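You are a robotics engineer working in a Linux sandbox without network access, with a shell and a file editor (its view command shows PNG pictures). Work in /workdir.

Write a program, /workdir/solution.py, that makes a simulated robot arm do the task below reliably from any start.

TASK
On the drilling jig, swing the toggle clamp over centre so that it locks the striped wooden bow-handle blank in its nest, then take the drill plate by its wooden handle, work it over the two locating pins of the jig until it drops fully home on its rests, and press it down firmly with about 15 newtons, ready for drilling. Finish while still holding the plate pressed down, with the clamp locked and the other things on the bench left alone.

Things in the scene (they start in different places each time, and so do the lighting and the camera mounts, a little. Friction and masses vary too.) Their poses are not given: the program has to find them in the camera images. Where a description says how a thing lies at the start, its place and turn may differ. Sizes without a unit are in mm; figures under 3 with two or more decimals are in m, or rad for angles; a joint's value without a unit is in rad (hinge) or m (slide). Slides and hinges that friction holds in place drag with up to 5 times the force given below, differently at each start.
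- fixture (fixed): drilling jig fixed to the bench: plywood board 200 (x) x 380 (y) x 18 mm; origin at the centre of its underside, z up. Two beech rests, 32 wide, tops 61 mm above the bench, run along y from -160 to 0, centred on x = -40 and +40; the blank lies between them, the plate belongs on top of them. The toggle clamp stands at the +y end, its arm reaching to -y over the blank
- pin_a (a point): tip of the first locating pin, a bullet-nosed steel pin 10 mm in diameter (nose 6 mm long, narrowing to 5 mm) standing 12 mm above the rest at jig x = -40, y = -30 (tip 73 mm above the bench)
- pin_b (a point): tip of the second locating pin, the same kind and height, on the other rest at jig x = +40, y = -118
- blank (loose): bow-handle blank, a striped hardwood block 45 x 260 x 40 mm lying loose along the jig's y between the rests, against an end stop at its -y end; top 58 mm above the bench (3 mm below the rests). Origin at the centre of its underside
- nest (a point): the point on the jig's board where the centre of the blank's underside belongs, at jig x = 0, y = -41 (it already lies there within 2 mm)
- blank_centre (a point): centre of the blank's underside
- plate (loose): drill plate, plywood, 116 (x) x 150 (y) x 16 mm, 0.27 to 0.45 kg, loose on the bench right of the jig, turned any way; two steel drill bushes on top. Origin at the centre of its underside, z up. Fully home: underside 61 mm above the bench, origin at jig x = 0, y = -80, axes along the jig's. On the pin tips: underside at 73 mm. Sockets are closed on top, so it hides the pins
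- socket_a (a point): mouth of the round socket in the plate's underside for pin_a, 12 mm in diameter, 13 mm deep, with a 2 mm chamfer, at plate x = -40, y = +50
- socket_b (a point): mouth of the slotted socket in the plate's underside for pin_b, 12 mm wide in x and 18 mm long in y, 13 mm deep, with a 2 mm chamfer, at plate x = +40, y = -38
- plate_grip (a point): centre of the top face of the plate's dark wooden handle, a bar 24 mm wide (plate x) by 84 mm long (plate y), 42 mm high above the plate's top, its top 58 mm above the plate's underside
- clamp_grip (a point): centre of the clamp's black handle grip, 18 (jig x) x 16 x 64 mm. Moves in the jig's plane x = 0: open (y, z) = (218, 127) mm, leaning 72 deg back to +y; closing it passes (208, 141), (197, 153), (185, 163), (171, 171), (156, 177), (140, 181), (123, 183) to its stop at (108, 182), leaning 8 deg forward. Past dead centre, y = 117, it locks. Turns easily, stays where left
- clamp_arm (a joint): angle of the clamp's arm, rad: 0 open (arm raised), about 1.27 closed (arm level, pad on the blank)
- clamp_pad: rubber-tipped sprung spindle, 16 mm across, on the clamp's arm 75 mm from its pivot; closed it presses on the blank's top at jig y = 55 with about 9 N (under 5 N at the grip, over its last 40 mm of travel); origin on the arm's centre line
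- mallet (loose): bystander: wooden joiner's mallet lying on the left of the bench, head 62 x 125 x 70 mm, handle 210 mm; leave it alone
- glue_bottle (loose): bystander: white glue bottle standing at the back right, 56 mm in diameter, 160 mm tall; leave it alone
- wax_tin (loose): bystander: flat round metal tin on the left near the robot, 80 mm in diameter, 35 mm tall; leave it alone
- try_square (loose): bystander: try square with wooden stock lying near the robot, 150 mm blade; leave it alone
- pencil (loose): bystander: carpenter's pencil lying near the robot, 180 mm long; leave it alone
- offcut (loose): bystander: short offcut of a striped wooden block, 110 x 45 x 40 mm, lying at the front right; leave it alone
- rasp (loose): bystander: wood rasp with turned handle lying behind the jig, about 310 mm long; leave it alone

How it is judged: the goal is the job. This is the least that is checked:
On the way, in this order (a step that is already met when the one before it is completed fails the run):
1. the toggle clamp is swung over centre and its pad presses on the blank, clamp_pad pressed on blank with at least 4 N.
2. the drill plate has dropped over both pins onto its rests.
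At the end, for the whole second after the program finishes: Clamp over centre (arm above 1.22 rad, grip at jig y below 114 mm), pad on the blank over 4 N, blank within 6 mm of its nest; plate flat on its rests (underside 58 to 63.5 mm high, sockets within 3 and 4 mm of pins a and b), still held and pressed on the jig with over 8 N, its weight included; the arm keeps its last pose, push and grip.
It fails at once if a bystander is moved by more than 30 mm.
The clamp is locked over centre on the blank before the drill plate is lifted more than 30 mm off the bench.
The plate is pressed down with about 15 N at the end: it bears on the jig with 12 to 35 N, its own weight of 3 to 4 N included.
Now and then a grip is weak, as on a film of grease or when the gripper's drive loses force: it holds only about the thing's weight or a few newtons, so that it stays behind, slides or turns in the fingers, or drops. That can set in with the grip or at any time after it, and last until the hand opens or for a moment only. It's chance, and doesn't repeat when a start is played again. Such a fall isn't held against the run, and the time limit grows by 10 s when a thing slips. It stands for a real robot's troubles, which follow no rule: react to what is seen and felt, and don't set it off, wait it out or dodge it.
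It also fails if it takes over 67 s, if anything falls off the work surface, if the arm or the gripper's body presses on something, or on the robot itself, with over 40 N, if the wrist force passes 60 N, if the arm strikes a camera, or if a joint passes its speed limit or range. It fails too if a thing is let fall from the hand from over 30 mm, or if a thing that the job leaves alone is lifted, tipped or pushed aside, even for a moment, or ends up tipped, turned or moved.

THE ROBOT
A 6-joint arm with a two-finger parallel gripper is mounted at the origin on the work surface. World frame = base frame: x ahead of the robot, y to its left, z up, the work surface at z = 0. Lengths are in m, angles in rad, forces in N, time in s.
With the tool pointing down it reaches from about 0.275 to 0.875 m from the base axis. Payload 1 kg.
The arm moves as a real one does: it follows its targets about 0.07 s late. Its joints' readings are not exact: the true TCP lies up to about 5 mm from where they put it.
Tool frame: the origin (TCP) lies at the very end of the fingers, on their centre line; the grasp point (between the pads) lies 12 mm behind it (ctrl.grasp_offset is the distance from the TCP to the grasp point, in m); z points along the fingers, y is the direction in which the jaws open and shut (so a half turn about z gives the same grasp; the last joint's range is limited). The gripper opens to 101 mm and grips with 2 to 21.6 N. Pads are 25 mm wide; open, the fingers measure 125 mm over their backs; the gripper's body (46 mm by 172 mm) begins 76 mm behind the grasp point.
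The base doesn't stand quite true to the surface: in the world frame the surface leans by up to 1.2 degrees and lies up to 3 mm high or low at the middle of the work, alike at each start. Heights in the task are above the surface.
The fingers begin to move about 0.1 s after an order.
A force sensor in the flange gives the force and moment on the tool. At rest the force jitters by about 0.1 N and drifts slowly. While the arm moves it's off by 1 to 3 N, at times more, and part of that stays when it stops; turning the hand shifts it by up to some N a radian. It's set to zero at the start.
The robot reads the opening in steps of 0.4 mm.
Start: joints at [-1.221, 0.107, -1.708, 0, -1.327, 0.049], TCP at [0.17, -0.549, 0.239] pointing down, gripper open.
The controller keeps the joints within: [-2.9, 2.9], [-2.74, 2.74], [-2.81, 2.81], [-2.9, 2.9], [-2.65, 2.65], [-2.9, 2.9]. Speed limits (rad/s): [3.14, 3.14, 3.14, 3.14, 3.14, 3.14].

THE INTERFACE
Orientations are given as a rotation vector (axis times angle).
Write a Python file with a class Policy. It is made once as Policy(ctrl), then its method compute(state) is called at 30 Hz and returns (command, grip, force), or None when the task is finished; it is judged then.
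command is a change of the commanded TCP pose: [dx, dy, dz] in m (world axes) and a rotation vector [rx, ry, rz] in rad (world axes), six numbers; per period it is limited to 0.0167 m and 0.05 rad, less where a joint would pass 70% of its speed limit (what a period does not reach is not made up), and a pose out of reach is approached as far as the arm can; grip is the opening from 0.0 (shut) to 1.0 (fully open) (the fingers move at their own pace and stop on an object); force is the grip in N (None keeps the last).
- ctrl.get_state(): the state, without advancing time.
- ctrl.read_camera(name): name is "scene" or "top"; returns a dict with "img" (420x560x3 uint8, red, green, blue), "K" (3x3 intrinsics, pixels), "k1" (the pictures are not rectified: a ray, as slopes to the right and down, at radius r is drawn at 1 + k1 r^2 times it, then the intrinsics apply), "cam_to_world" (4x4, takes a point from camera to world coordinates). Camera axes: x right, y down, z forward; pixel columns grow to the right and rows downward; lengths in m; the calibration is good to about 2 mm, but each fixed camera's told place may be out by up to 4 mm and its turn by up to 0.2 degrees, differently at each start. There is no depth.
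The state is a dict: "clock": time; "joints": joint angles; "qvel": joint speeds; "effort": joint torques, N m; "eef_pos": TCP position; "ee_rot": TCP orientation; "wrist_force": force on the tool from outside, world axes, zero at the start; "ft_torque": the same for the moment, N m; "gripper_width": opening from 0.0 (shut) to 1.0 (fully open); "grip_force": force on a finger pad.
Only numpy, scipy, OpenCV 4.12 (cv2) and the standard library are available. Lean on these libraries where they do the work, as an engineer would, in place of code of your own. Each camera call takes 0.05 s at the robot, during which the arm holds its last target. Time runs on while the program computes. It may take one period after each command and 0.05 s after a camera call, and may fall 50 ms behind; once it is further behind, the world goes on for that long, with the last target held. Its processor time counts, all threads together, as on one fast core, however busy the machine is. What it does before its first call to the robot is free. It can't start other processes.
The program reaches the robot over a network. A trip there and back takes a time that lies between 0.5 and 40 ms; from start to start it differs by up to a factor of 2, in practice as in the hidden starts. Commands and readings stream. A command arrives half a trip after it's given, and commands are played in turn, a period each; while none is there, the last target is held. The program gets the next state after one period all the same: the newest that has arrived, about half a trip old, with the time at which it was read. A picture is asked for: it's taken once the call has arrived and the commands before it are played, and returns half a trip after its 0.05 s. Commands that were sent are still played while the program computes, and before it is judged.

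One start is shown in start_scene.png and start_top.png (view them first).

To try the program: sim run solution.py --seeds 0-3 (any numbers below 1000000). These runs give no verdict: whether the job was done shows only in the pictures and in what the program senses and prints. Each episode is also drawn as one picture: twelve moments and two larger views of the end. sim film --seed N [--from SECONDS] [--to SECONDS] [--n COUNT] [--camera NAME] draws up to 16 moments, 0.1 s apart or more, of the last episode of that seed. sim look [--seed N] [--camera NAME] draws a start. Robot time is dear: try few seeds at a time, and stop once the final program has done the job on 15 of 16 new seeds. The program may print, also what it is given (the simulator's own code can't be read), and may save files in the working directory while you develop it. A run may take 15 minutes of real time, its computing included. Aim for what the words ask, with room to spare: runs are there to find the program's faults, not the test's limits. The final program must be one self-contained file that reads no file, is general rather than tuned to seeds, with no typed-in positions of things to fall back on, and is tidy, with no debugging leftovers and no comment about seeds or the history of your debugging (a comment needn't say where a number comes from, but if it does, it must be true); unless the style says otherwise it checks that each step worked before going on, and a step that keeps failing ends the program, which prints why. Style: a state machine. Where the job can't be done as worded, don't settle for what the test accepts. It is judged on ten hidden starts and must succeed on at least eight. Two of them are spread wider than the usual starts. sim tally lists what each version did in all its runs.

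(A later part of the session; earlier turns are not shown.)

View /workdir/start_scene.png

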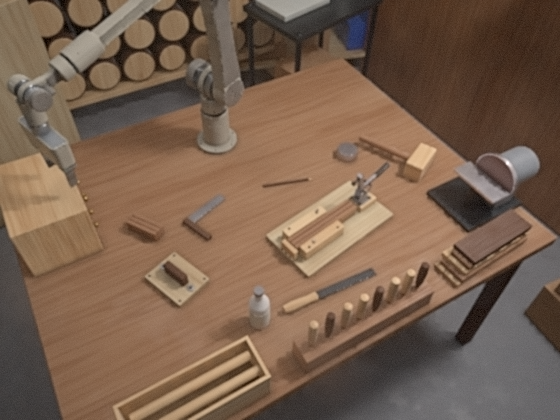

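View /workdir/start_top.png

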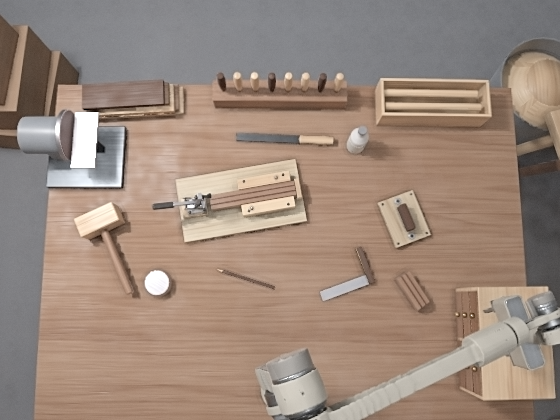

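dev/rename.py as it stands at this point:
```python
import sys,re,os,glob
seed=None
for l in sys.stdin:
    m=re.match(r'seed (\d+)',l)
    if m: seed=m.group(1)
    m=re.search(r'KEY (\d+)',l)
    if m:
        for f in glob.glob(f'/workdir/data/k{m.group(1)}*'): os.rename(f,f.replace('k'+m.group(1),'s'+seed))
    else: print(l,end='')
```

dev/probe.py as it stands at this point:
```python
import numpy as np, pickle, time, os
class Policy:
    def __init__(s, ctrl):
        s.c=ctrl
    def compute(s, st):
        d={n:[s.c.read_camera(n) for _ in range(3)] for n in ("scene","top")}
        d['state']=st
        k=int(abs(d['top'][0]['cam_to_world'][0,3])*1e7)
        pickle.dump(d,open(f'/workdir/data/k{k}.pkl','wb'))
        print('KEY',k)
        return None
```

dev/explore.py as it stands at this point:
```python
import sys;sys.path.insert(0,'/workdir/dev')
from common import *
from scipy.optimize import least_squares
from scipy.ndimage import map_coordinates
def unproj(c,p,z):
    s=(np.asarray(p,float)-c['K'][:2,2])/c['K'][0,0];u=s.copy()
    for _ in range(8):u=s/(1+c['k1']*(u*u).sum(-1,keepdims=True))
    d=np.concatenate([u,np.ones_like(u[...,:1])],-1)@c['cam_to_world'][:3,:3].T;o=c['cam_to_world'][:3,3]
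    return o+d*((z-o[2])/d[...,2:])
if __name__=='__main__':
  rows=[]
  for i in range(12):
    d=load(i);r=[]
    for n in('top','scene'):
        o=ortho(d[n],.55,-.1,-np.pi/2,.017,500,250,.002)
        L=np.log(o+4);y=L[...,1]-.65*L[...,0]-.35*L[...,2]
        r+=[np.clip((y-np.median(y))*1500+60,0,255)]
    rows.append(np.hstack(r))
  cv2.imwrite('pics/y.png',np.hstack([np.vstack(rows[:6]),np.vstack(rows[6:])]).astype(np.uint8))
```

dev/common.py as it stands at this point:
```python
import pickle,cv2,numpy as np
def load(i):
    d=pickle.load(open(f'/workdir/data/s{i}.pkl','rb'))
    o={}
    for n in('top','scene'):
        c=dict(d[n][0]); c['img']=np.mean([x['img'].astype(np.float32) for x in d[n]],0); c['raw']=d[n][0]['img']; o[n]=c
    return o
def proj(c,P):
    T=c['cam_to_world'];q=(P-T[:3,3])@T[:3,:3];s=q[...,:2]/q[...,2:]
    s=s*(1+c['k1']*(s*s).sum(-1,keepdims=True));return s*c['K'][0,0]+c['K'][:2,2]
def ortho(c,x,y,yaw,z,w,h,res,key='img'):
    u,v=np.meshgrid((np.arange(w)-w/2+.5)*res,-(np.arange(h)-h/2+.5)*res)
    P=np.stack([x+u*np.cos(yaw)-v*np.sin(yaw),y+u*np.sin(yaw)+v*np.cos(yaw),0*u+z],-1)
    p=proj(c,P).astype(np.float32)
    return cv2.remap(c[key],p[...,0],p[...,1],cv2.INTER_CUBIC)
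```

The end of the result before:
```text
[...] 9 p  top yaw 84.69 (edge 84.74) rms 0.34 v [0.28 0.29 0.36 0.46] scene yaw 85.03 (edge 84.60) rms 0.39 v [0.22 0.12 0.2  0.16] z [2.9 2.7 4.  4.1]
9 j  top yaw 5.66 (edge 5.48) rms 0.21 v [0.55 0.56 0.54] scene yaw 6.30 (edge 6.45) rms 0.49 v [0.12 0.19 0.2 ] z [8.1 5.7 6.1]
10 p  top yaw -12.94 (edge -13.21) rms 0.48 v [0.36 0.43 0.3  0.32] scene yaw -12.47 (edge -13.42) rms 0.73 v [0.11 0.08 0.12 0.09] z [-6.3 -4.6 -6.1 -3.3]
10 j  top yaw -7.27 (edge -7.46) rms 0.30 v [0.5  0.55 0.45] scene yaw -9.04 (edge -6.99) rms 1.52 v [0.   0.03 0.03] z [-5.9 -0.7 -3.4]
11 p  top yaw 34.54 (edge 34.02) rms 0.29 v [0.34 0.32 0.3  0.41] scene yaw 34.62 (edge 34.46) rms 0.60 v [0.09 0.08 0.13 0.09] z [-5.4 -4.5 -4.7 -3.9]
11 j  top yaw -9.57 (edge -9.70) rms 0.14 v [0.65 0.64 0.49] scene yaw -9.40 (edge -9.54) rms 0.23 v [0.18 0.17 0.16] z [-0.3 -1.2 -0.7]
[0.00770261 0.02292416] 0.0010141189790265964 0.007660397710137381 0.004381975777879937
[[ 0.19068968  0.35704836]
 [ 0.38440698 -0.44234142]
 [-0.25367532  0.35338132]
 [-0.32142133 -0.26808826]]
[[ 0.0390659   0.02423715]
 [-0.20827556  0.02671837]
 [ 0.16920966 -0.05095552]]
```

```bash
cd /workdir; cat > dev/touch.py <<'E'
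import numpy as np, pickle
from scipy.spatial.transform import Rotation as Ro
class Policy:
    def __init__(s, ctrl):
        s.c=ctrl; s.g=s.run(); s.log=[]
    def compute(s, st):
        s.st=st
        if not s.log: s.p=st['eef_pos'].copy(); s.R=Ro.from_rotvec(st['ee_rot'])
        try: p,R=next(s.g)
        except StopIteration:
            pickle.dump(s.log,open(f'/workdir/data/k{s.k}_touch.pkl','wb'));return None
        c=np.r_[p-s.p,(R*s.R.inv()).as_rotvec()];s.p=p.copy();s.R=R
        s.log.append(dict(st,p=p.copy(),R=R.as_rotvec()))
        return c,0.,10
    def move(s,p,R,v=.35):
        p0=s.p.copy();R0=s.R;r=(R*R0.inv()).as_rotvec()
        n=int(30*max(1.6*np.linalg.norm(p-p0)/v,1.6*np.linalg.norm(r)/1.2,.3))
        for i in range(1,n+1):
            u=.5-.5*np.cos(np.pi*i/n); yield p0+u*(p-p0),Ro.from_rotvec(u*r)*R0
    def wait(s,n):
        for _ in range(n): yield s.p,s.R
    def run(s):
        s.k=int(abs(s.c.read_camera('top')['cam_to_world'][0,3])*1e7);print('KEY',s.k)
        R=Ro.from_euler('x',np.pi)
        yield from s.move(s.p+[.15,.05,.03],s.R)
        for x,y in[(.63,-.48),(.65,-.08),(.66,.25),(.3,-.03)]:
            yield from s.move(np.array([x,y,.25]),R)
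            yield from s.move(np.array([x,y,.025]),R)
            yield from s.wait(12)
            f0=s.st['wrist_force'].copy()
            print('err',((s.st['eef_pos']-s.p)*1e3).round(2),np.degrees((Ro.from_rotvec(s.st['ee_rot'])*R.inv()).as_rotvec()).round(2),f0.round(2))
            while (s.st['wrist_force']-f0)[2]<3: yield s.p-[0,0,.0004],R
            for k in range(3):
                yield from s.wait(8)
                print('  touch',(s.st['eef_pos']*1e3).round(2),(s.p[2]*1e3).round(2),(s.st['wrist_force']-f0).round(2))
                yield s.p+[0,0,.0004],R
            yield from s.move(np.array([x,y,.25]),R)
E
sim run dev/touch.py --seeds 0,3 | python3 dev/rename.py
```

```text
seed 0: ran (36.05 s)
  peaks (forces smoothed over 0.04 s; joint_speed as a share of its limit): {'wrist_N': 9.9, 'joint_speed': 0.28}
  printed:
    err [ 1.54 -6.56  8.19] [-0.14 -0.84  0.02] [-8.45 -4.01 -0.88]
      touch [ 631.9  -486.4   -10.23] -21.0 [-1.63  2.03  6.29]
      touch [ 631.9  -486.4   -10.23] -20.6 [-1.2   2.29  6.23]
      touch [ 631.9  -486.4   -10.23] -20.2 [-1.38  1.89  6.35]
    err [ 1.69 -6.43  7.79] [-0.12 -0.84  0.02] [-8.26 -3.94 -0.18]
      touch [651.93 -86.15  -4.55] -14.6 [-2.23  0.8   5.69]
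      touch [651.93 -86.15  -4.55] -14.2 [-2.22  0.68  6.12]
      touch [651.93 -86.15  -4.55] -13.8 [-1.98  0.75  5.64]
    err [ 1.9  -6.37  7.97] [-0.1  -0.84  0.02] [-8.59 -3.71 -0.54]
      touch [ 6.6194e+02  2.4412e+02 -3.1000e-01] -10.6 [-1.76 -0.98  6.09]
      touch [ 6.6194e+02  2.4412e+02 -3.1000e-01] -10.2 [-1.89 -0.88  6.24]
      touch [ 6.6194e+02  2.4412e+02 -3.1000e-01] -9.8 [-1.72 -0.99  6.19]
    err [ 2.12 -6.05  7.9 ] [-0.1  -0.88  0.06] [-8.08 -3.87 -0.14]
      touch [301.61 -36.13   0.66] -8.6 [-3.25  0.75  9.72]
      touch [301.61 -36.13   0.67] -8.2 [-2.86  0.92  9.13]
      touch [301.6  -36.13   0.7 ] -7.8 [-2.45  0.78  7.72]
seed 3: ran (35.85 s)
  peaks (forces smoothed over 0.04 s; joint_speed as a share of its limit): {'wrist_N': 9.9, 'joint_speed': 0.28}
  printed:
    err [ 1.54 -6.57  8.19] [-0.14 -0.84  0.02] [-2.19  0.19 -1.05]
      touch [ 631.87 -486.38  -10.14] -19.0 [-0.39  0.27  2.93]
      touch [ 631.87 -486.38  -10.16] -18.6 [0.18 0.3  3.61]
      touch [ 631.87 -486.37  -10.16] -18.2 [0.3  0.08 3.73]
    err [ 1.69 -6.44  7.79] [-0.11 -0.84  0.02] [-2.25  0.54 -0.54]
      touch [651.92 -86.15  -4.55] -14.6 [-2.07 -0.18  6.36]
      touch [651.92 -86.15  -4.55] -14.2 [-2.02 -0.16  6.26]
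      touch [651.92 -86.15  -4.55] -13.8 [-1.93 -0.08  6.46]
    err [ 1.9  -6.38  7.98] [-0.1  -0.84  0.02] [-1.9   0.4  -0.57]
      touch [ 6.6193e+02  2.4411e+02 -3.1000e-01] -10.6 [-2.1  -0.74  6.1 ]
      touch [ 6.6193e+02  2.4411e+02 -3.1000e-01] -10.2 [-1.9  -0.78  5.84]
      touch [ 6.6193e+02  2.4411e+02 -3.1000e-01] -9.8 [-1.72 -0.61  6.05]
    err [ 2.12 -6.06  7.91] [-0.1  -0.88  0.06] [-1.54  0.57 -0.64]
      touch [301.59 -36.14   0.66] -8.6 [-2.96  0.24  9.82]
      touch [301.59 -36.14   0.67] -8.2 [-3.39  0.31  9.13]
      touch [301.59 -36.14   0.7 ] -7.8 [-2.74  0.28  7.24]
seed 0 drawn, picture: /workdir/pics/film_16_0.png
seed 3 drawn, picture: /workdir/pics/film_16_3.png
2 run
```

```bash
cd /workdir; ls data | head -30; sim run dev/probe.py --seeds 12-23 | python3 dev/rename.py | grep -c ran; python3 - <<'E'
import pickle,numpy as np
np.set_printoptions(linewidth=200,suppress=True,precision=2)
L=pickle.load(open('data/s0_touch.pkl','rb'))
for i,l in enumerate(L[:420]):
    if i<12 or i%4==0 or 150<i<240: print(i,round(l['clock'],3),l['p']*1e3,(l['eef_pos']-l['p'])*1e3,l['wrist_force'],l['ft_torque'])
E
```

```text
e2.pkl
s0.pkl
s0_touch.pkl
s1.pkl
s10.pkl
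s11.pkl
s2.pkl
s3.pkl
s3_touch.pkl
s4.pkl
s5.pkl
s6.pkl
s7.pkl
s8.pkl
s9.pkl
12
0 0.0 [ 169.65 -542.82  231.12] [-0.76 -0.25 -0.15] [0. 0. 0.] [-0. -0.  0.]
1 0.108 [ 171.92 -542.07  231.58] [-3.05 -0.7  -1.08] [-0.07  0.29 -0.13] [ 0.01 -0.    0.  ]
2 0.142 [ 175.66 -540.82  232.32] [-6.82 -2.08 -1.65] [ 0.3   0.23 -0.06] [0.01 0.01 0.  ]
3 0.175 [ 180.79 -539.11  233.35] [-11.92  -3.86  -2.46] [-0.3   0.36  0.13] [0.01 0.02 0.01]
4 0.208 [ 187.2  -536.97  234.63] [-18.11  -5.88  -3.58] [-1.3   0.06 -0.15] [-0.01  0.08  0.  ]
5 0.242 [ 194.77 -534.45  236.15] [-24.33  -7.97  -4.76] [-1.92 -0.01 -0.8 ] [-0.01  0.13  0.  ]
6 0.275 [ 203.34 -531.59  237.86] [-29.54 -10.12  -5.66] [-1.72 -1.   -1.07] [-0.04  0.13 -0.01]
7 0.308 [ 212.73 -528.46  239.74] [-33.56 -12.08  -6.  ] [-1.87  0.1  -0.51] [-0.02  0.11 -0.01]
8 0.342 [ 222.75 -525.12  241.74] [-36.68 -13.94  -5.76] [-1.64  0.94 -0.16] [-0.01  0.07 -0.  ]
9 0.375 [ 233.21 -521.64  243.83] [-39.2  -15.63  -5.23] [-1.72  0.83  1.28] [-0.02  0.06  0.  ]
10 0.408 [ 243.88 -518.08  245.97] [-41.23 -16.87  -4.76] [-1.94 -0.46  0.42] [-0.01  0.06 -0.01]
11 0.442 [ 254.56 -514.52  248.1 ] [-42.48 -17.58  -4.58] [-0.95 -0.58  0.74] [-0.01  0.06 -0.  ]
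12 0.475 [ 265.01 -511.04  250.19] [-42.79 -17.76  -4.62] [ 0.28 -0.59 -0.72] [-0.    0.04 -0.  ]
16 0.608 [ 300.56 -499.18  257.3 ] [-35.43 -15.29  -2.71] [-0.74  0.51  0.13] [ 0.02 -0.02 -0.  ]
20 0.742 [ 318.12 -493.33  260.82] [-16.33  -8.92   1.15] [-0.73  0.05 -0.34] [ 0.05 -0.06  0.  ]
24 0.875 [ 321.64 -492.96  260.87] [-1.38 -3.31  4.74] [ 0.99  0.8  -0.38] [ 0.06 -0.09  0.  ]
28 1.008 [ 333.69 -492.46  260.45] [-12.14  -5.78   6.6 ] [-0.83  0.17 -0.72] [-0.    0.09 -0.  ]
32 1.142 [ 354.58 -491.58  259.71] [-20.88  -6.97   7.53] [-1.04  0.69 -0.33] [ 0.02  0.07 -0.  ]
36 1.275 [ 383.01 -490.38  258.71] [-28.42  -7.57   7.8 ] [-2.25  0.24 -0.13] [0.02 0.08 0.  ]
40 1.408 [ 417.18 -488.95  257.5 ] [-34.28  -7.89   7.59] [-2.61  1.38 -0.83] [0.03 0.1  0.01]
44 1.542 [ 454.95 -487.36  256.17] [-37.83  -8.05   7.25] [-3.83  1.05 -0.51] [0.02 0.14 0.01]
48 1.675 [ 493.94 -485.72  254.8 ] [-38.97  -8.05   6.63] [-4.93 -0.84 -0.27] [0.01 0.17 0.02]
52 1.808 [ 531.71 -484.13  253.47] [-37.6   -7.92   5.78] [-5.92  0.01 -1.11] [-0.01  0.19  0.03]
56 1.942 [ 565.88 -482.7   252.26] [-33.82  -7.63   4.73] [-5.06 -1.38 -0.75] [-0.03  0.22  0.04]
60 2.075 [ 594.3  -481.5   251.26] [-27.86  -7.22   3.53] [-7.06 -2.19 -0.6 ] [-0.06  0.24  0.06]
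64 2.208 [ 615.2  -480.62  250.52] [-20.1   -6.73   2.29] [-9.4  -2.81 -0.21] [-0.08  0.27  0.07]
68 2.342 [ 627.24 -480.12  250.1 ] [-11.03  -6.21   1.13] [-7.41 -2.73 -0.59] [-0.1   0.26  0.06]
72 2.475 [ 630.   -480.    249.38] [-1.58 -5.68  0.89] [-8.25 -3.69 -0.92] [-0.12  0.27  0.08]
76 2.608 [ 630.   -480.    234.93] [ 1.17 -5.83 17.53] [-8.37 -3.59 -0.61] [-0.09  0.31  0.06]
80 2.742 [ 630.   -480.    203.63] [ 2.9  -7.67 43.13] [-8.27 -3.11  0.36] [-0.12  0.31  0.07]
84 2.875 [ 630.   -480.    160.89] [ 2.26 -6.98 53.14] [-7.94 -4.31 -0.03] [-0.1   0.29  0.06]
88 3.008 [ 630.   -480.    114.11] [ 1.88 -6.52 56.08] [-9.78 -5.19  0.42] [-0.11  0.31  0.07]
92 3.142 [ 630.   -480.     71.37] [ 1.26 -6.44 50.96] [-8.43 -3.93 -0.17] [-0.13  0.31  0.07]
96 3.275 [ 630.   -480.     40.07] [ 0.55 -5.37 37.35] [-8.02 -3.64 -0.36] [-0.1   0.29  0.07]
100 3.408 [ 630.   -480.     25.62] [-0.48 -5.21 18.88] [-9.4  -4.28 -0.91] [-0.12  0.31  0.06]
104 3.542 [ 630. -480.   25.] [-0.3  -4.78  4.8 ] [-8.25 -3.67 -1.92] [-0.1   0.3   0.07]
108 3.675 [ 630. -480.   25.] [ 1.87 -6.89  8.49] [-8.67 -3.79 -0.28] [-0.13  0.29  0.06]
112 3.808 [ 630. -480.   25.] [ 2.07 -6.62  8.93] [-8.46 -3.96 -1.07] [-0.11  0.3   0.07]
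116 3.942 [ 630.  -480.    23.8] [ 1.92 -6.78 10.05] [-8.82 -3.47 -1.05] [-0.12  0.31  0.07]
120 4.075 [ 630.  -480.    22.2] [ 2.51 -7.07 11.59] [-8.34 -3.74  0.04] [-0.11  0.29  0.07]
124 4.208 [ 630.  -480.    20.6] [ 1.54 -6.39  9.58] [-8.17 -3.82 -0.46] [-0.1   0.3   0.06]
128 4.342 [ 630. -480.   19.] [ 1.51 -6.36  9.34] [-8.47 -3.94 -0.66] [-0.12  0.3   0.06]
132 4.475 [ 630.  -480.    17.4] [ 1.57 -6.3   9.36] [-8.11 -3.31 -0.58] [-0.12  0.29  0.06]
136 4.608 [ 630.  -480.    15.8] [ 1.42 -6.2   9.11] [-8.65 -3.66 -0.16] [-0.11  0.31  0.07]
140 4.742 [ 630.  -480.    14.2] [ 1.46 -6.18  9.14] [-8.56 -3.91 -0.11] [-0.12  0.3   0.07]
144 4.875 [ 630.  -480.    12.6] [ 1.48 -6.16  9.15] [-8.46 -4.09 -0.39] [-0.11  0.3   0.07]
148 5.008 [ 630. -480.   11.] [ 1.49 -6.1   9.12] [-8.34 -3.95 -0.48] [-0.11  0.3   0.07]
151 5.108 [ 630.  -480.     9.8] [ 1.48 -6.12  9.13] [-8.82 -4.05 -0.13] [-0.12  0.3   0.06]
152 5.142 [ 630.  -480.     9.4] [ 1.48 -6.12  9.13] [-8.8  -4.03 -0.8 ] [-0.12  0.3   0.07]
153 5.175 [ 630. -480.    9.] [ 1.49 -6.12  9.13] [-8.83 -4.35 -0.21] [-0.12  0.31  0.07]
154 5.208 [ 630.  -480.     8.6] [ 1.49 -6.11  9.13] [-8.55 -4.16 -0.35] [-0.12  0.3   0.06]
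155 5.242 [ 630.  -480.     8.2] [ 1.49 -6.11  9.13] [-8.5  -4.07 -0.05] [-0.12  0.3   0.06]
156 5.275 [ 630.  -480.     7.8] [ 1.49 -6.11  9.13] [-8.55 -4.15 -0.19] [-0.12  0.3   0.06]
157 5.308 [ 630.  -480.     7.4] [ 1.48 -6.11  9.13] [-8.24 -4.01 -0.66] [-0.11  0.3   0.07]
158 5.342 [ 630. -480.    7.] [ 1.48 -6.12  9.13] [-8.39 -3.84 -0.15] [-0.11  0.3   0.07]
159 5.375 [ 630.  -480.     6.6] [ 1.48 -6.12  9.13] [-8.44 -3.43 -0.17] [-0.11  0.3   0.07]
160 5.408 [ 630.  -480.     6.2] [ 1.48 -6.12  9.13] [-8.52 -3.43 -0.35] [-0.11  0.29  0.07]
161 5.442 [ 630.  -480.     5.8] [ 1.48 -6.11  9.13] [-8.77 -3.84  0.15] [-0.12  0.3   0.07]
162 5.475 [ 630.  -480.     5.4] [ 1.49 -6.1   9.13] [-8.51 -3.87 -0.12] [-0.11  0.3   0.07]
163 5.508 [ 630. -480.    5.] [ 1.49 -6.1   9.13] [-8.45 -4.03 -0.13] [-0.12  0.29  0.06]
164 5.542 [ 630.  -480.     4.6] [ 1.49 -6.1   9.13] [-8.25 -4.09 -0.48] [-0.12  0.29  0.06]
165 5.575 [ 630.  -480.     4.2] [ 1.49 -6.1   9.12] [-8.31 -3.76 -0.55] [-0.12  0.3   0.07]
166 5.608 [ 630.  -480.     3.8] [ 1.49 -6.11  9.13] [-8.32 -3.55 -0.01] [-0.11  0.31  0.06]
167 5.642 [ 630.  -480.     3.4] [ 1.49 -6.11  9.13] [-8.59 -3.74 -0.4 ] [-0.12  0.3   0.07]
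168 5.675 [ 630. -480.    3.] [ 1.49 -6.11  9.13] [-7.92 -3.84 -0.03] [-0.12  0.29  0.07]
169 5.708 [ 630.  -480.     2.6] [ 1.49 -6.11  9.13] [-8.08 -4.24 -0.11] [-0.11  0.29  0.06]
170 5.742 [ 630.  -480.     2.2] [ 1.49 -6.1   9.12] [-7.9  -3.91  0.08] [-0.12  0.28  0.06]
171 5.775 [ 630.  -480.     1.8] [ 1.49 -6.11  9.13] [-8.27 -3.93  0.16] [-0.12  0.3   0.07]
172 5.808 [ 630.  -480.     1.4] [ 1.48 -6.11  9.12] [-8.17 -3.25 -0.42] [-0.11  0.3   0.06]
173 5.842 [ 630. -480.    1.] [ 1.48 -6.11  9.12] [-7.89 -3.95 -0.33] [-0.11  0.29  0.06]
174 5.875 [ 630.  -480.     0.6] [ 1.48 -6.12  9.13] [-8.19 -3.99 -0.05] [-0.12  0.29  0.06]
175 5.908 [ 630.  -480.     0.2] [ 1.48 -6.11  9.13] [-8.26 -3.73 -0.26] [-0.11  0.29  0.06]
176 5.942 [ 630.  -480.    -0.2] [ 1.49 -6.11  9.13] [-8.1  -3.84 -0.46] [-0.12  0.29  0.06]
177 5.975 [ 630.  -480.    -0.6] [ 1.48 -6.11  9.12] [-8.27 -3.9   0.05] [-0.12  0.3   0.06]
178 6.008 [ 630. -480.   -1.] [ 1.48 -6.11  9.13] [-8.39 -3.44 -0.13] [-0.11  0.29  0.07]
179 6.042 [ 630.  -480.    -1.4] [ 1.48 -6.11  9.12] [-8.17 -3.83 -0.13] [-0.11  0.29  0.06]
180 6.075 [ 630.  -480.    -1.8] [ 1.48 -6.11  9.12] [-8.44 -3.56 -0.15] [-0.11  0.3   0.07]
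181 6.108 [ 630.  -480.    -2.2] [ 1.48 -6.11  9.13] [-8.38 -3.64 -0.14] [-0.11  0.29  0.07]
182 6.142 [ 630.  -480.    -2.6] [ 1.48 -6.12  9.13] [-8.46 -3.61 -0.27] [-0.11  0.3   0.06]
183 6.175 [ 630. -480.   -3.] [ 1.48 -6.12  9.13] [-8.39 -3.69 -0.06] [-0.1   0.29  0.06]
184 6.208 [ 630.  -480.    -3.4] [ 1.48 -6.11  9.13] [-8.41 -3.93 -0.37] [-0.12  0.29  0.07]
185 6.242 [ 630.  -480.    -3.8] [ 1.48 -6.11  9.13] [-8.61 -3.48 -0.55] [-0.12  0.29  0.07]
186 6.275 [ 630.  -480.    -4.2] [ 1.48 -6.11  9.13] [-8.43 -3.74 -0.23] [-0.11  0.29  0.06]
187 6.308 [ 630.  -480.    -4.6] [ 1.49 -6.11  9.13] [-8.66 -3.8  -0.52] [-0.11  0.29  0.06]
188 6.342 [ 630. -480.   -5.] [ 1.48 -6.1   9.12] [-8.19 -3.72 -0.38] [-0.1   0.29  0.06]
189 6.375 [ 630.  -480.    -5.4] [ 1.49 -6.11  9.13] [-7.87 -3.55 -0.61] [-0.1   0.29  0.07]
190 6.408 [ 630.  -480.    -5.8] [ 1.49 -6.1   9.13] [-8.21 -3.7  -0.26] [-0.11  0.29  0.06]
191 6.442 [ 630.  -480.    -6.2] [ 1.48 -6.11  9.12] [-8.52 -3.57 -0.4 ] [-0.12  0.3   0.07]
192 6.475 [ 630.  -480.    -6.6] [ 1.49 -6.1   9.13] [-8.6  -3.27  0.19] [-0.11  0.29  0.06]
193 6.508 [ 630. -480.   -7.] [ 1.49 -6.1   9.12] [-8.94 -4.02 -0.15] [-0.12  0.3   0.07]
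194 6.542 [ 630.  -480.    -7.4] [ 1.48 -6.1   9.12] [-8.59 -3.85 -0.11] [-0.11  0.3   0.07]
195 6.575 [ 630.  -480.    -7.8] [ 1.48 -6.1   9.12] [-8.64 -3.82 -0.33] [-0.11  0.3   0.07]
196 6.608 [ 630.  -480.    -8.2] [ 1.48 -6.11  9.13] [-8.35 -3.55 -0.44] [-0.12  0.29  0.07]
197 6.642 [ 630.  -480.    -8.6] [ 1.49 -6.11  9.13] [-8.26 -3.89  0.03] [-0.11  0.3   0.07]
198 6.675 [ 630. -480.   -9.] [ 1.49 -6.11  9.13] [-8.47 -3.57  0.08] [-0.11  0.3   0.07]
199 6.708 [ 630.  -480.    -9.4] [ 1.48 -6.11  9.13] [-8.39 -3.48 -0.31] [-0.11  0.29  0.07]
200 6.742 [ 630.  -480.    -9.8] [ 1.48 -6.11  9.13] [-8.51 -3.49 -0.22] [-0.11  0.3   0.07]
201 6.775 [ 630.  -480.   -10.2] [ 1.48 -6.11  9.13] [-8.54 -3.89 -0.26] [-0.11  0.31  0.07]
202 6.808 [ 630.  -480.   -10.6] [ 1.48 -6.11  9.13] [-8.39 -4.04 -0.42] [-0.11  0.31  0.07]
203 6.842 [ 630. -480.  -11.] [ 1.48 -6.11  9.13] [-8.57 -3.61 -0.38] [-0.11  0.31  0.08]
204 6.875 [ 630.  -480.   -11.4] [ 1.48 -6.11  9.12] [-8.56 -3.76 -0.16] [-0.11  0.31  0.08]
205 6.908 [ 630.  -480.   -11.8] [ 1.48 -6.11  9.13] [-8.85 -3.33 -0.1 ] [-0.1   0.3   0.06]
206 6.942 [ 630.  -480.   -12.2] [ 1.48 -6.11  9.13] [-8.52 -3.54 -0.14] [-0.11  0.3   0.07]
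207 6.975 [ 630.  -480.   -12.6] [ 1.48 -6.11  9.13] [-8.52 -3.56 -0.05] [-0.1   0.31  0.07]
208 7.008 [ 630. -480.  -13.] [ 1.48 -6.11  9.13] [-8.51 -3.99 -0.05] [-0.11  0.3   0.08]
209 7.042 [ 630.  -480.   -13.4] [ 1.48 -6.12  9.13] [-8.48 -3.69 -0.09] [-0.11  0.3   0.07]
210 7.075 [ 630.  -480.   -13.8] [ 1.48 -6.1   9.13] [-8.45 -3.71 -0.13] [-0.11  0.3   0.07]
211 7.108 [ 630.  -480.   -14.2] [ 1.48 -6.1   9.13] [-8.81 -3.36 -0.22] [-0.11  0.3   0.06]
212 7.142 [ 630.  -480.   -14.6] [ 1.49 -6.1   9.13] [-8.43 -3.56  0.28] [-0.1   0.3   0.07]
213 7.175 [ 630. -480.  -15.] [ 1.49 -6.1   9.12] [-8.67 -3.3  -0.25] [-0.11  0.3   0.06]
214 7.208 [ 630.  -480.   -15.4] [ 1.49 -6.1   9.12] [-8.6  -3.59 -0.17] [-0.11  0.29  0.07]
215 7.242 [ 630.  -480.   -15.8] [ 1.48 -6.1   9.13] [-7.96 -3.4  -0.55] [-0.11  0.29  0.07]
216 7.275 [ 630.  -480.   -16.2] [ 1.48 -6.11  9.13] [-8.1  -3.64 -0.63] [-0.11  0.29  0.07]
217 7.308 [ 630.  -480.   -16.6] [ 1.48 -6.11  9.13] [-7.99 -3.82 -0.45] [-0.12  0.29  0.07]
218 7.342 [ 630. -480.  -17.] [ 1.48 -6.11  9.13] [-8.06 -4.16 -0.39] [-0.13  0.3   0.06]
219 7.375 [ 630.  -480.   -17.4] [ 1.48 -6.1   9.12] [-7.74 -3.77 -0.34] [-0.12  0.29  0.07]
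220 7.408 [ 630.  -480.   -17.8] [ 1.49 -6.1   9.13] [-8.61 -3.88 -0.11] [-0.12  0.3   0.06]
221 7.442 [ 630.  -480.   -18.2] [ 1.49 -6.1   9.13] [-8.52 -3.77 -0.53] [-0.13  0.3   0.06]
222 7.475 [ 630.  -480.   -18.6] [ 1.48 -6.1   9.13] [-8.08 -3.79 -0.57] [-0.12  0.29  0.06]
223 7.508 [ 630. -480.  -19.] [ 1.48 -6.11  9.12] [-8.34 -3.43 -0.48] [-0.11  0.29  0.06]
224 7.542 [ 630.  -480.   -19.4] [ 1.47 -6.11  9.24] [-7.9  -2.86  2.08] [-0.06  0.29  0.07]
225 7.575 [ 630.  -480.   -19.8] [ 1.7  -6.26  9.77] [-8.11 -3.36 -0.21] [-0.1   0.3   0.05]
226 7.608 [ 630.  -480.   -20.2] [ 1.86 -6.37 10.07] [-8.29 -3.26  1.26] [-0.08  0.29  0.06]
227 7.642 [ 630.  -480.   -20.6] [ 1.88 -6.38 10.47] [-8.2  -3.15  1.52] [-0.03  0.37  0.06]
228 7.675 [ 630. -480.  -21.] [ 1.88 -6.38 10.85] [-8.59 -3.1   1.98] [-0.01  0.39  0.06]
229 7.708 [ 630. -480.  -21.] [ 1.88 -6.39 10.82] [-8.89 -2.83  3.06] [0.07 0.46 0.06]
230 7.742 [ 630. -480.  -21.] [ 1.89 -6.39 10.81] [-9.   -2.6   3.36] [0.1  0.49 0.06]
231 7.775 [ 630. -480.  -21.] [ 1.89 -6.39 10.8 ] [-9.27 -2.3   4.06] [0.15 0.56 0.07]
232 7.808 [ 630. -480.  -21.] [ 1.89 -6.4  10.78] [-9.4  -2.34  4.48] [0.2  0.62 0.07]
233 7.842 [ 630. -480.  -21.] [ 1.9  -6.4  10.78] [-9.54 -2.12  4.98] [0.22 0.64 0.06]
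234 7.875 [ 630. -480.  -21.] [ 1.9  -6.4  10.77] [-9.78 -1.67  4.99] [0.26 0.68 0.07]
235 7.908 [ 630. -480.  -21.] [ 1.9  -6.4  10.77] [-9.94 -2.02  5.35] [0.26 0.7  0.06]
236 7.942 [ 630. -480.  -21.] [ 1.91 -6.4  10.77] [-9.86 -1.67  5.57] [0.26 0.7  0.07]
237 7.975 [ 630.  -480.   -20.6] [ 1.9  -6.4  10.37] [-10.08  -1.97   5.41] [0.26 0.7  0.07]
238 8.008 [ 630.  -480.   -20.6] [ 1.91 -6.39 10.36] [-9.93 -1.9   5.71] [0.26 0.69 0.06]
239 8.042 [ 630.  -480.   -20.6] [ 1.9  -6.4  10.37] [-10.1   -1.66   5.5 ] [0.26 0.7  0.07]
240 8.075 [ 630.  -480.   -20.6] [ 1.9  -6.4  10.37] [-9.61 -1.62  5.53] [0.26 0.71 0.07]
244 8.208 [ 630.  -480.   -20.6] [ 1.9  -6.4  10.37] [-9.88 -1.8   5.8 ] [0.26 0.7  0.06]
248 8.342 [ 630.  -480.   -20.2] [ 1.91 -6.4   9.97] [-10.05  -1.64   5.87] [0.27 0.7  0.07]
252 8.475 [ 630.  -480.   -20.2] [ 1.9  -6.4   9.97] [-9.74 -1.99  5.73] [0.25 0.68 0.07]
256 8.608 [ 630.   -480.    -19.31] [ 1.9  -6.4   9.08] [-9.91 -2.03  5.61] [0.25 0.67 0.06]
260 8.742 [ 630.   -480.     -7.82] [ 1.9  -6.39 -2.38] [-9.27 -2.68  4.09] [0.14 0.56 0.07]
264 8.875 [ 630.   -480.     17.71] [ -1.65  -3.71 -24.93] [-9.12 -3.62 -2.98] [-0.09  0.34  0.07]
268 9.008 [ 630.   -480.     54.37] [ -1.26  -3.85 -34.81] [-8.58 -3.65 -0.48] [-0.11  0.33  0.07]
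272 9.142 [ 630.   -480.     97.97] [  1.29  -5.76 -36.88] [-7.59 -3.84  0.21] [-0.12  0.29  0.06]
276 9.275 [ 630.   -480.    143.52] [  0.98  -5.43 -39.35] [-8.2  -3.72 -0.34] [-0.11  0.31  0.07]
280 9.408 [ 630.   -480.    185.83] [  1.59  -5.91 -34.53] [-9.   -3.92  1.23] [-0.12  0.3   0.06]
284 9.542 [ 630.   -480.    220.06] [  1.88  -6.15 -25.24] [-8.09 -3.8  -1.54] [-0.12  0.31  0.06]
288 9.675 [ 630.   -480.    242.29] [  2.    -6.24 -12.46] [-7.76 -4.65  0.82] [-0.13  0.3   0.06]
292 9.808 [ 630. -480.  250.] [ 2.02 -6.36  2.81] [-8.47 -4.09  0.32] [-0.12  0.3   0.07]
296 9.942 [ 630.27 -474.61  250.  ] [  1.57 -11.66   9.48] [-8.19 -3.79  0.06] [-0.13  0.29  0.07]
300 10.075 [ 631.06 -458.73  250.  ] [ -0.76 -23.02   5.13] [-8.82 -3.94 -0.75] [-0.16  0.32  0.07]
304 10.208 [ 632.34 -433.21  250.  ] [ -0.47 -31.98   5.79] [-9.21 -3.86 -0.84] [-0.16  0.3   0.07]
308 10.342 [ 634.03 -399.43  250.  ] [ -0.25 -40.31   7.99] [-8.67 -4.94 -0.97] [-0.16  0.31  0.07]
312 10.475 [ 636.04 -359.22  250.  ] [ -0.56 -46.4    7.95] [-7.8  -4.32  0.01] [-0.13  0.3   0.07]
316 10.608 [ 638.26 -314.73  250.  ] [ -0.57 -50.55   8.9 ] [-8.06 -5.38 -0.56] [-0.14  0.29  0.06]
320 10.742 [ 640.58 -268.37  250.  ] [ -0.57 -52.14   9.48] [-7.67 -5.18  0.11] [-0.12  0.3   0.06]
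324 10.875 [ 642.87 -222.64  250.  ] [ -0.51 -51.25   9.95] [-8.75 -4.72 -0.6 ] [-0.11  0.3   0.07]
328 11.008 [ 645. -180.  250.] [ -0.37 -47.86  10.32] [-8.31 -4.3  -0.37] [-0.11  0.3   0.06]
332 11.142 [ 646.86 -142.75  250.  ] [ -0.16 -42.17  10.53] [-9.72 -3.87 -0.03] [-0.1   0.3   0.06]
336 11.275 [ 648.35 -112.9   250.  ] [  0.13 -34.47  10.64] [-9.27 -3.61 -0.  ] [-0.1   0.31  0.07]
340 11.408 [649.4  -92.06 250.  ] [  0.5  -25.17  10.65] [-7.8  -4.72 -1.53] [-0.09  0.3   0.07]
344 11.542 [649.93 -81.35 250.  ] [  1.15 -15.35  10.17] [-8.13 -4.04 -1.11] [-0.08  0.28  0.06]
348 11.675 [650.   -80.   247.54] [ 1.36 -6.68 10.92] [-8.44 -4.26 -0.33] [-0.09  0.3   0.06]
352 11.808 [650.   -80.   228.51] [ 2.3  -6.75 28.93] [-8.53 -4.26  0.56] [-0.14  0.3   0.06]
356 11.942 [650.   -80.   193.75] [ 3.2  -6.47 45.92] [-7.34 -3.79  0.61] [-0.1   0.29  0.07]
360 12.075 [650.   -80.   149.26] [ 1.83 -6.64 52.87] [-8.07 -3.23 -0.16] [-0.11  0.3   0.06]
364 12.208 [650.   -80.   102.74] [ 1.81 -6.73 54.86] [-8.34 -5.04  0.78] [-0.13  0.29  0.07]
368 12.342 [650.   -80.    62.22] [ 0.73 -6.39 47.27] [-8.19 -2.98 -0.32] [-0.1   0.3   0.07]
372 12.475 [650.   -80.    34.73] [-0.2  -6.39 32.96] [-9.2  -3.07  0.09] [-0.12  0.28  0.06]
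376 12.608 [650. -80.  25.] [-1.14 -6.43 13.89] [-8.76 -3.07 -1.  ] [-0.12  0.3   0.06]
380 12.742 [650. -80.  25.] [-0.86 -6.23  4.5 ] [-8.54 -3.76 -0.78] [-0.09  0.31  0.06]
384 12.875 [650. -80.  25.] [ 2.43 -6.55  8.35] [-8.41 -3.68  0.1 ] [-0.12  0.28  0.06]
388 13.008 [650. -80.  25.] [ 1.58 -6.47  7.65] [-8.06 -4.23 -0.48] [-0.13  0.3   0.06]
392 13.142 [650.  -80.   23.4] [ 2.29 -6.47 10.  ] [-7.96 -3.86 -0.04] [-0.12  0.28  0.06]
396 13.275 [650.  -80.   21.8] [ 2.33 -6.41 10.4 ] [-8.46 -3.93 -0.96] [-0.12  0.3   0.07]
400 13.408 [650.  -80.   20.2] [ 2.33 -6.48 10.28] [-8.6  -3.91 -0.33] [-0.11  0.31  0.07]
404 13.542 [650.  -80.   18.6] [ 1.66 -6.32  9.44] [-8.73 -3.45 -0.27] [-0.1   0.3   0.08]
408 13.675 [650. -80.  17.] [ 1.61 -6.21  9.29] [-8.31 -3.75 -0.2 ] [-0.12  0.3   0.06]
412 13.808 [650.  -80.   15.4] [ 1.53 -6.15  9.19] [-8.72 -3.84 -0.1 ] [-0.11  0.3   0.06]
416 13.942 [650.  -80.   13.8] [ 1.5  -6.11  9.14] [-8.98 -3.67 -0.17] [-0.11  0.31  0.07]
```

```bash
cd /workdir; cat > dev/head.py <<'E'
"""Lock the toggle clamp of a drilling jig, then seat the drill plate on its pins and press it down.

Each fixed camera is off by several millimetres, so the cameras only bring the hand near and
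first contacts are made by feel.  The held plate is lined up by measuring it against the jig
within one camera, where that camera's error cancels.  From above the plate looks the same
both ways round: if it is lined up and still will not drop, it is given a half turn.

Lengths are in m, angles in rad, forces in N.
"""
from collections import Counter, deque

import cv2
import numpy as np
from scipy.interpolate import CubicSpline
from scipy.optimize import differential_evolution, minimize
from scipy.spatial.transform import Rotation

cv2.setNumThreads(1)

DT = 1 / 30

# The bench in the robot's frame, measured by touching it: z = BENCH_Z0 + BENCH_SLOPE . (x, y).
BENCH_Z0 = 0.0050
BENCH_SLOPE = np.array([-0.0128, 0.0137])
BENCH_TILT = Rotation.from_rotvec([BENCH_SLOPE[1], -BENCH_SLOPE[0], 0.0])
UP = BENCH_TILT.apply([0.0, 0.0, 1.0])

# The jig, in its own frame.
BOARD_SIZE = (0.200, 0.380)
BOARD_TOP = 0.018
REST_TOP = 0.061
PIN_TOP = 0.073
HOME = np.array([0.0, -0.080, REST_TOP])
CLAMP_YZ = 1e-3 * np.array([(218, 127), (208, 141), (197, 153), (185, 163), (171, 171),
                            (156, 177), (140, 181), (123, 183), (108, 182)])
CLAMP_KNOTS = np.r_[0.0, np.cumsum(np.linalg.norm(np.diff(CLAMP_YZ, axis=0), axis=1))]
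CLAMP_TRAVEL = CLAMP_KNOTS[-1]
CLAMP_PATH = CubicSpline(CLAMP_KNOTS, np.c_[np.zeros(len(CLAMP_YZ)), CLAMP_YZ], bc_type="natural")
CLAMP_LEAN = np.radians([72.0, -8.0])
CLAMP_GRIP_WIDTH = 0.018

# The plate, in its own frame.
PLATE_SIZE = (0.116, 0.150)
PLATE_TOP = 0.016
HANDLE_SIZE = (0.024, 0.084)
HANDLE_TOP = 0.058


# ---------------------------------------------------------------------------------- geometry

class Pose:
    """A rigid placement, or a stack of them."""

    def __init__(self, pos, rot):
        self.pos, self.rot = np.asarray(pos, float), rot

    def __call__(self, points):
        """Points of this frame in the parent frame."""
        moved = np.asarray(points) @ np.swapaxes(self.rot.as_matrix(), -1, -2)
        return moved + (self.pos if self.rot.single else self.pos[:, None])

    def __mul__(self, other):
        return Pose(self.pos + self.rot.apply(other.pos), self.rot * other.rot)

    def inv(self):
        return Pose(-self.rot.inv().apply(self.pos), self.rot.inv())

    def shifted(self, offset):
        return Pose(self.pos + offset, self.rot)

    def axis(self, index):
        return self.rot.as_matrix()[:, index]

    @property
    def yaw(self):
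        x = self.axis(0)
        return np.arctan2(x[1], x[0])

    @property
    def tilt(self):
        return np.arccos(min(1.0, abs(self.axis(2) @ UP)))


def local(offset=(0, 0, 0), yaw=0.0):
    return Pose(offset, Rotation.from_rotvec([0.0, 0.0, yaw]))


def bench_z(xy):
    return BENCH_Z0 + xy[..., :2] @ BENCH_SLOPE


def height(point):
    return point[..., 2] - bench_z(point)


def on_bench(x, y, yaw):
    return Pose([x, y, bench_z(np.array([x, y]))], BENCH_TILT) * local(yaw=yaw)


def wrap(angle, period=2 * np.pi):
    return (angle + period / 2) % period - period / 2


def blend(a, b, share):
    """The pose that lies the given share of the way from a to b."""
    turn = (b.rot * a.rot.inv()).as_rotvec()
    return Pose(a.pos + share * (b.pos - a.pos), Rotation.from_rotvec(share * turn) * a.rot)


# ------------------------------------------------------------------------------------ vision

def rim(size, z, spacing, centre=(0.0, 0.0)):
    """Points along a rectangle's sides and their outward normals."""
    points, normals = [], []
    for axis in (0, 1):
        length = size[1 - axis]
        for side in (-1, 1):
            for along in np.linspace(-0.44, 0.44, max(2, round(length / spacing))) * length:
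                xy = np.array([side * size[axis] / 2, along])
                points.append([*((xy[::-1] if axis else xy) + centre), z])
                normals.append(side * np.eye(3)[axis])
    return np.array(points), np.array(normals)


class Part:
    """What a camera sees of a part: dark screw heads and the edges of its top faces."""

    def __init__(self, screws, rims):
        self.screws = np.array(screws)
        self.edges, self.normals = (np.vstack(column) for column in zip(*rims))


JIG = Part([(0.046, -0.020, REST_TOP), (0.046, -0.140, REST_TOP), (-0.046, -0.140, REST_TOP)],
           [rim(BOARD_SIZE, BOARD_TOP, 0.015)]
           + [rim((0.032, 0.160), REST_TOP, 0.015, (x, -0.080)) for x in (-0.040, 0.040)])
PLATE = Part([(x, y, PLATE_TOP) for x in (-0.048, 0.048) for y in (-0.065, 0.065)],
             [rim(PLATE_SIZE, PLATE_TOP, 0.010)])


class View:
    """One camera's picture, as the maps that the parts are fitted to."""

    def __init__(self, shots):
        shot = shots[0]
        self.K, self.k1 = shot["K"], shot["k1"]
        self.axes, self.origin = shot["cam_to_world"][:3, :3], shot["cam_to_world"][:3, 3]
        self.rgb = np.mean([s["img"] for s in shots], axis=0, dtype=np.float32)
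        log = np.log(self.rgb + 8)
        self.light = cv2.GaussianBlur(np.log(self.rgb.mean(axis=2) + 8), (0, 0), 0.6)
        self.yellow = cv2.GaussianBlur(log @ np.float32([-0.65, 1.0, -0.35]), (0, 0), 0.8)
        self.red = cv2.GaussianBlur(log[..., 0] - log[..., 2], (0, 0), 0.8)
        # The Hessian's smaller eigenvalue is positive on dark spots, but not on lines or edges.
        xx, yy, xy = (cv2.Sobel(self.light, -1, *order, scale=0.25) for order in ((2, 0), (0, 2), (1, 1)))
        self.spots = cv2.GaussianBlur(np.maximum((xx + yy) / 2 - np.hypot((xx - yy) / 2, xy), 0), (0, 0), 0.6)

    def sample(self, image, points):
        """The image's values where the world points are drawn."""
        rays = (points - self.origin) @ self.axes
        slopes = rays[..., :2] / rays[..., 2:]
        slopes *= 1 + self.k1 * np.sum(slopes ** 2, axis=-1, keepdims=True)
        pixels = (slopes * np.diag(self.K)[:2] + self.K[:2, 2]).astype(np.float32)
        values = cv2.remap(image, pixels.reshape(-1, pixels.shape[-2], 2), None, cv2.INTER_CUBIC,
                           borderMode=cv2.BORDER_REPLICATE)
        return values.reshape(points.shape[:-1])

    def screw_match(self, part, pose):
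        spots = np.maximum(self.sample(self.spots, pose(part.screws)), 0)
        return np.mean(spots / (spots + 0.02), axis=-1)

    def edge_match(self, part, pose):
        inner, outer = (self.sample(self.light, pose(part.edges + d * part.normals)) for d in (-0.002, 0.002))
        step = np.abs(inner - outer)
        return np.mean(step / (step + 0.15), axis=-1)

    def match(self, part, pose):
        """How well the part, so placed, explains the picture: 0 to 1."""
        return (self.screw_match(part, pose) + self.edge_match(part, pose)) / 2

    def fit(self, part, guess, reach, turn):
        """Slide and turn the part in its own plane to where it matches best; also gives the match."""
        def placed(q):
            q = np.atleast_2d(q)
            zero = np.zeros(len(q))
            return guess * Pose(np.c_[q[:, :2], zero], Rotation.from_rotvec(np.c_[zero, zero, q[:, 2]]))

        best, span, step = np.zeros(3), np.array([reach, reach, turn]), np.array([0.002, 0.002, 0.02])
        for _ in range(4):
            ticks = [np.arange(-n, n + 1) * s for n, s in zip(np.ceil(span / step - 1e-6), step)]
            grid = best + np.stack(np.meshgrid(*ticks), axis=-1).reshape(-1, 3)
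            scores = self.match(part, placed(grid))
            best, span, step = grid[np.argmax(scores)], step, step / 3
        return guess * local((*best[:2], 0.0), best[2]), scores.max()


def plywood_candidates(view, size, dark_size, count):
    """Rough poses of plywood rectangles with a darker middle lying on the bench, best first."""
    cell = 0.005
    xy = np.stack(np.meshgrid(np.arange(0.15, 0.95, cell), np.arange(-0.70, 0.55, cell), indexing="ij"), axis=-1)
    yellow = view.sample(view.yellow, np.dstack([xy, bench_z(xy) + BOARD_TOP]))
    yellow = np.clip(yellow - np.median(yellow), 0.0, 0.05)
    half = int(np.hypot(*size) / 2 / cell) + 4
    u, v = cell * np.mgrid[-half:half + 1, -half:half + 1]
    yaws = np.arange(-np.pi / 2, np.pi / 2, 2 * cell / size[1])
    responses = []
    for yaw in yaws:
        x, y = np.abs(u * np.cos(yaw) + v * np.sin(yaw)), np.abs(v * np.cos(yaw) - u * np.sin(yaw))
        face = (x < size[0] / 2) & (y < size[1] / 2) & ~((x < dark_size[0] / 2) & (y < dark_size[1] / 2))
        rest = (x < size[0] / 2 + 0.015) & (y < size[1] / 2 + 0.015) & ~face
        responses.append(cv2.filter2D(yellow, -1, np.float32(face / face.sum() - rest / rest.sum())))
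    response, best_yaw = np.max(responses, axis=0), yaws[np.argmax(responses, axis=0)]
    found = []
    for _ in range(count):
        peak = np.unravel_index(np.argmax(response), response.shape)
        found.append(on_bench(*xy[peak], best_yaw[peak]))
        response[np.linalg.norm(xy - xy[peak], axis=-1) < size[0] / 2] = -1.0
    return found


def find_jig(top):
    """The jig's pose and match as the top camera sees it."""
    rough, = plywood_candidates(top, BOARD_SIZE, (0.045, 0.260), 1)
    return max((top.fit(JIG, rough * local(yaw=yaw), 0.010, 0.04) for yaw in (0.0, np.pi)), key=lambda f: f[1])


def find_plate(top):
    """The pose and match of the plate lying on the bench, as the top camera sees it."""
    return max((top.fit(PLATE, rough, 0.008, 0.08) for rough in plywood_candidates(top, PLATE_SIZE, HANDLE_SIZE, 4)),
               key=lambda f: f[1])
E
cat > dev/t1.py <<'E'
import sys,pickle,time;sys.path.insert(0,'/workdir/dev')
from head import *
np.set_printoptions(linewidth=200,suppress=True,precision=1)
def views(i):
    d=pickle.load(open(f'/workdir/data/s{i}.pkl','rb'));return View(d['top']),View(d['scene'])
if __name__=='__main__':
  D=[]
  for i in range(24):
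    t=time.time();top,sc=views(i);j,a=find_jig(top);p,b=find_plate(top);t1=time.time()-t
    j2,a2=sc.fit(JIG,j,.024,.02);p2,b2=sc.fit(PLATE,p,.026,.02)
    D.append(np.r_[(j2.pos-j.pos)[:2]*1e3,(j2.yaw-j.yaw)*1e3,(p2.pos-p.pos)[:2]*1e3,(p2.yaw-p.yaw)*1e3])
    print(i,f'{t1:.2f} {time.time()-t:.2f}s',j.pos*1e3,round(np.degrees(j.yaw)),p.pos*1e3,round(np.degrees(p.yaw)),f'{a:.2f} {b:.2f} {a2:.2f} {b2:.2f}',D[-1],f'{sc.screw_match(JIG,j2):.2f} {sc.screw_match(PLATE,p2):.2f}',[round(top.fit(PLATE,r,.008,.08)[1],2).item() for r in plywood_candidates(top,PLATE_SIZE,HANDLE_SIZE,4)])
  D=np.array(D);print(D.mean(0),D.std(0),(D[:,:3]-D[:,3:]).std(0))
E
python3 dev/t1.py
```

```text
0 0.92 1.02s [455.3 148.6   1.2] -10 [ 470.6 -195.7   -3.7] -8 0.80 0.81 0.57 0.64 [-13.6   3.1   1.5 -12.3   1.9   1.5] 0.71 0.71 [0.8100000023841858, 0.36000001430511475, 0.3400000035762787, 0.23000000417232513]
1 0.87 1.00s [452.8 219.8   2.2] 9 [ 579.6 -306.6   -6.6] -67 0.78 0.81 0.44 0.72 [ 4.5 -7.3 -4.4  4.9 -8.2 -2.2] 0.38 0.77 [0.8100000023841858, 0.33000001311302185, 0.38999998569488525, 0.33000001311302185]
2 0.84 0.95s [517.2 166.2   0.7] -8 [ 479.  -206.8   -4. ] 18 0.81 0.85 0.63 0.66 [-8.   4.2  0.  -6.4  4.2 -0.7] 0.79 0.74 [0.8500000238418579, 0.3700000047683716, 0.3700000047683716, 0.3799999952316284]
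3 0.80 0.95s [482.5  55.5  -0.4] 2 [ 498.2 -375.2   -6.5] -37 0.79 0.80 0.62 0.68 [-0.6  1.6  2.2 -0.3  2.9  3. ] 0.80 0.77 [0.800000011920929, 0.25, 0.18000000715255737, 0.18000000715255737]
4 0.92 1.06s [628.7 -20.7  -3.3] -9 [ 531.  -372.3   -6.9] -16 0.75 0.79 0.65 0.57 [-2.   4.1  3.7 -0.6  2.4  9.6] 0.81 0.71 [0.7900000214576721, 0.3100000023841858, 0.2800000011920929, 0.3700000047683716]
5 0.97 1.12s [565.   57.7  -1.4] -5 [ 577.3 -378.7   -7.6] -77 0.80 0.80 0.63 0.74 [-1.8 -2.2  0.7 -0.6 -2.5  8.9] 0.76 0.82 [0.800000011920929, 0.3199999928474426, 0.3499999940395355, 0.3199999928474426]
6 0.89 1.05s [478.4 138.    0.8] -2 [ 425.6 -342.    -5.1] -51 0.77 0.77 0.59 0.49 [ 2.1  2.4 -5.2  2.3  1.5 -6.7] 0.71 0.42 [0.7699999809265137, 0.36000001430511475, 0.2800000011920929, 0.23000000417232513]
7 0.98 1.12s [558.9 129.9  -0.4] -6 [ 524.9 -321.9   -6.1] 7 0.77 0.80 0.58 0.67 [ -1.6   4.7 -12.6  -4.7   3.9  -5.9] 0.78 0.80 [0.800000011920929, 0.23999999463558197, 0.1899999976158142, 0.28999999165534973]
8 0.95 1.11s [514.4  83.3  -0.4] 6 [ 484.  -328.7   -5.7] 58 0.79 0.81 0.63 0.66 [ 7.2 -1.3 -6.7  6.1  0.   7.4] 0.78 0.77 [0.8100000023841858, 0.3400000035762787, 0.4000000059604645, 0.33000001311302185]
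9 0.91 1.05s [597.9  14.1  -2.5] 6 [ 542.2 -304.8   -6.1] 85 0.77 0.81 0.65 0.73 [-8.6  3.2  1.5 -7.8  3.3  7.4] 0.78 0.81 [0.8100000023841858, 0.25999999046325684, 0.2800000011920929, 0.36000001430511475]
10 0.89 1.03s [546.   92.4  -0.7] -7 [ 452.1 -221.    -3.8] -13 0.78 0.84 0.28 0.64 [ 17.1 -23.7  17.8   3.3   3.6   5.2] 0.36 0.68 [0.8399999737739563, 0.3499999940395355, 0.3700000047683716, 0.3100000023841858]
11 0.95 1.09s [494.6 135.1   0.5] -10 [ 457.8 -243.1   -4.2] 35 0.79 0.81 0.63 0.65 [ 0.5 -1.6 -3.   0.2 -1.7 -3.7] 0.80 0.68 [0.8100000023841858, 0.3499999940395355, 0.23000000417232513, 0.3100000023841858]
12 0.92 1.06s [572.7 146.1  -0.3] -7 [ 469.4 -198.5   -3.7] 7 0.79 0.81 0.63 0.66 [ 5.2 -5.3 -4.4  5.1 -4.6  0.7] 0.80 0.74 [0.8100000023841858, 0.36000001430511475, 0.3199999928474426, 0.23999999463558197]
13 0.85 0.95s [541.7  70.9  -1. ] -5 [ 499.  -211.    -4.3] 83 0.75 0.82 0.62 0.69 [-4.  -1.2 -3.7 -4.4 -0.8  4.4] 0.76 0.75 [0.8199999928474426, 0.17000000178813934, 0.23000000417232513, 0.28999999165534973]
14 0.66 0.75s [608.9 125.1  -1.1] 8 [ 454.8 -431.2   -6.7] 61 0.76 0.81 0.61 0.68 [-1.   1.2 -1.5  0.3  1.5  2.2] 0.80 0.80 [0.8100000023841858, 0.3700000047683716, 0.3799999952316284, 0.27000001072883606]
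15 0.90 1.04s [515.2 210.    1.3] -9 [ 608.1 -180.    -5.2] -17 0.74 0.75 0.60 0.67 [ 2.3 -0.  -6.7  1.6 -1.1 -3.7] 0.80 0.79 [0.75, 0.23000000417232513, 0.2800000011920929, 0.18000000715255737]
16 0.97 1.12s [516.5 -24.5  -1.9] -3 [ 401.1 -381.3   -5.4] -11 0.77 0.77 0.65 0.70 [ 4.2  8.7 -3.7  5.2  9.6 -8.9] 0.81 0.77 [0.7699999809265137, 0.3400000035762787, 0.3799999952316284, 0.2800000011920929]
17 0.81 0.93s [483.6  23.7  -0.9] -3 [ 558.4 -340.6   -6.8] 8 0.78 0.78 0.62 0.72 [ 7.5 -6.5  0.   7.8 -6.4 -0.7] 0.76 0.80 [0.7799999713897705, 0.2800000011920929, 0.28999999165534973, 0.23999999463558197]
18 0.67 0.79s [592.5  76.1  -1.5] -8 [ 348.9 -208.4   -2.3] -1 0.77 0.25 0.64 0.24 [  5.1   0.2  -7.4  17.8 -27.6  -5.9] 0.78 0.28 [0.25, 0.2199999988079071, 0.25, 0.2199999988079071]
19 0.79 0.89s [449.8 190.5   1.9] -9 [ 508.3 -282.7   -5.4] 56 0.77 0.80 0.60 0.68 [-7.9 -2.3 -0.7 -8.8 -3.   0. ] 0.76 0.78 [0.800000011920929, 0.4000000059604645, 0.3400000035762787, 0.3700000047683716]
20 0.73 0.86s [638.2  31.3  -2.7] 1 [ 499.3 -462.6   -7.7] 62 0.78 0.79 0.67 0.66 [ 3.   2.  -8.1  1.3  3.6  0. ] 0.82 0.72 [0.7900000214576721, 0.33000001311302185, 0.3499999940395355, 0.3199999928474426]
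21 0.70 0.78s [599.1 -11.7  -2.8] -9 [ 463.8 -431.    -6.8] 32 0.76 0.84 0.63 0.70 [-7.1 -1.4 -3.  -5.8 -2.6  3. ] 0.81 0.81 [0.8399999737739563, 0.3799999952316284, 0.25, 0.3700000047683716]
22 0.80 0.94s [527.1  -8.   -1.9] 3 [ 454.3 -309.3   -5.1] 4 0.78 0.81 0.60 0.65 [-4.1  5.3 -3.7 -3.6  5.1 -2.2] 0.79 0.76 [0.8100000023841858, 0.3499999940395355, 0.41999998688697815, 0.23000000417232513]
23 0.95 1.08s [527.9   7.4  -1.7] -8 [ 507.3 -371.9   -6.6] -17 0.76 0.80 0.64 0.68 [-2.3  5.9  0.7 -1.5  6.8 -2.2] 0.82 0.80 [0.800000011920929, 0.3799999952316284, 0.33000001311302185, 0.2800000011920929]
[-0.2 -0.2 -1.9 -0.  -0.3  0.4] [6.4 6.2 5.6 6.2 7.  4.9] [4.  8.  5.3]
```

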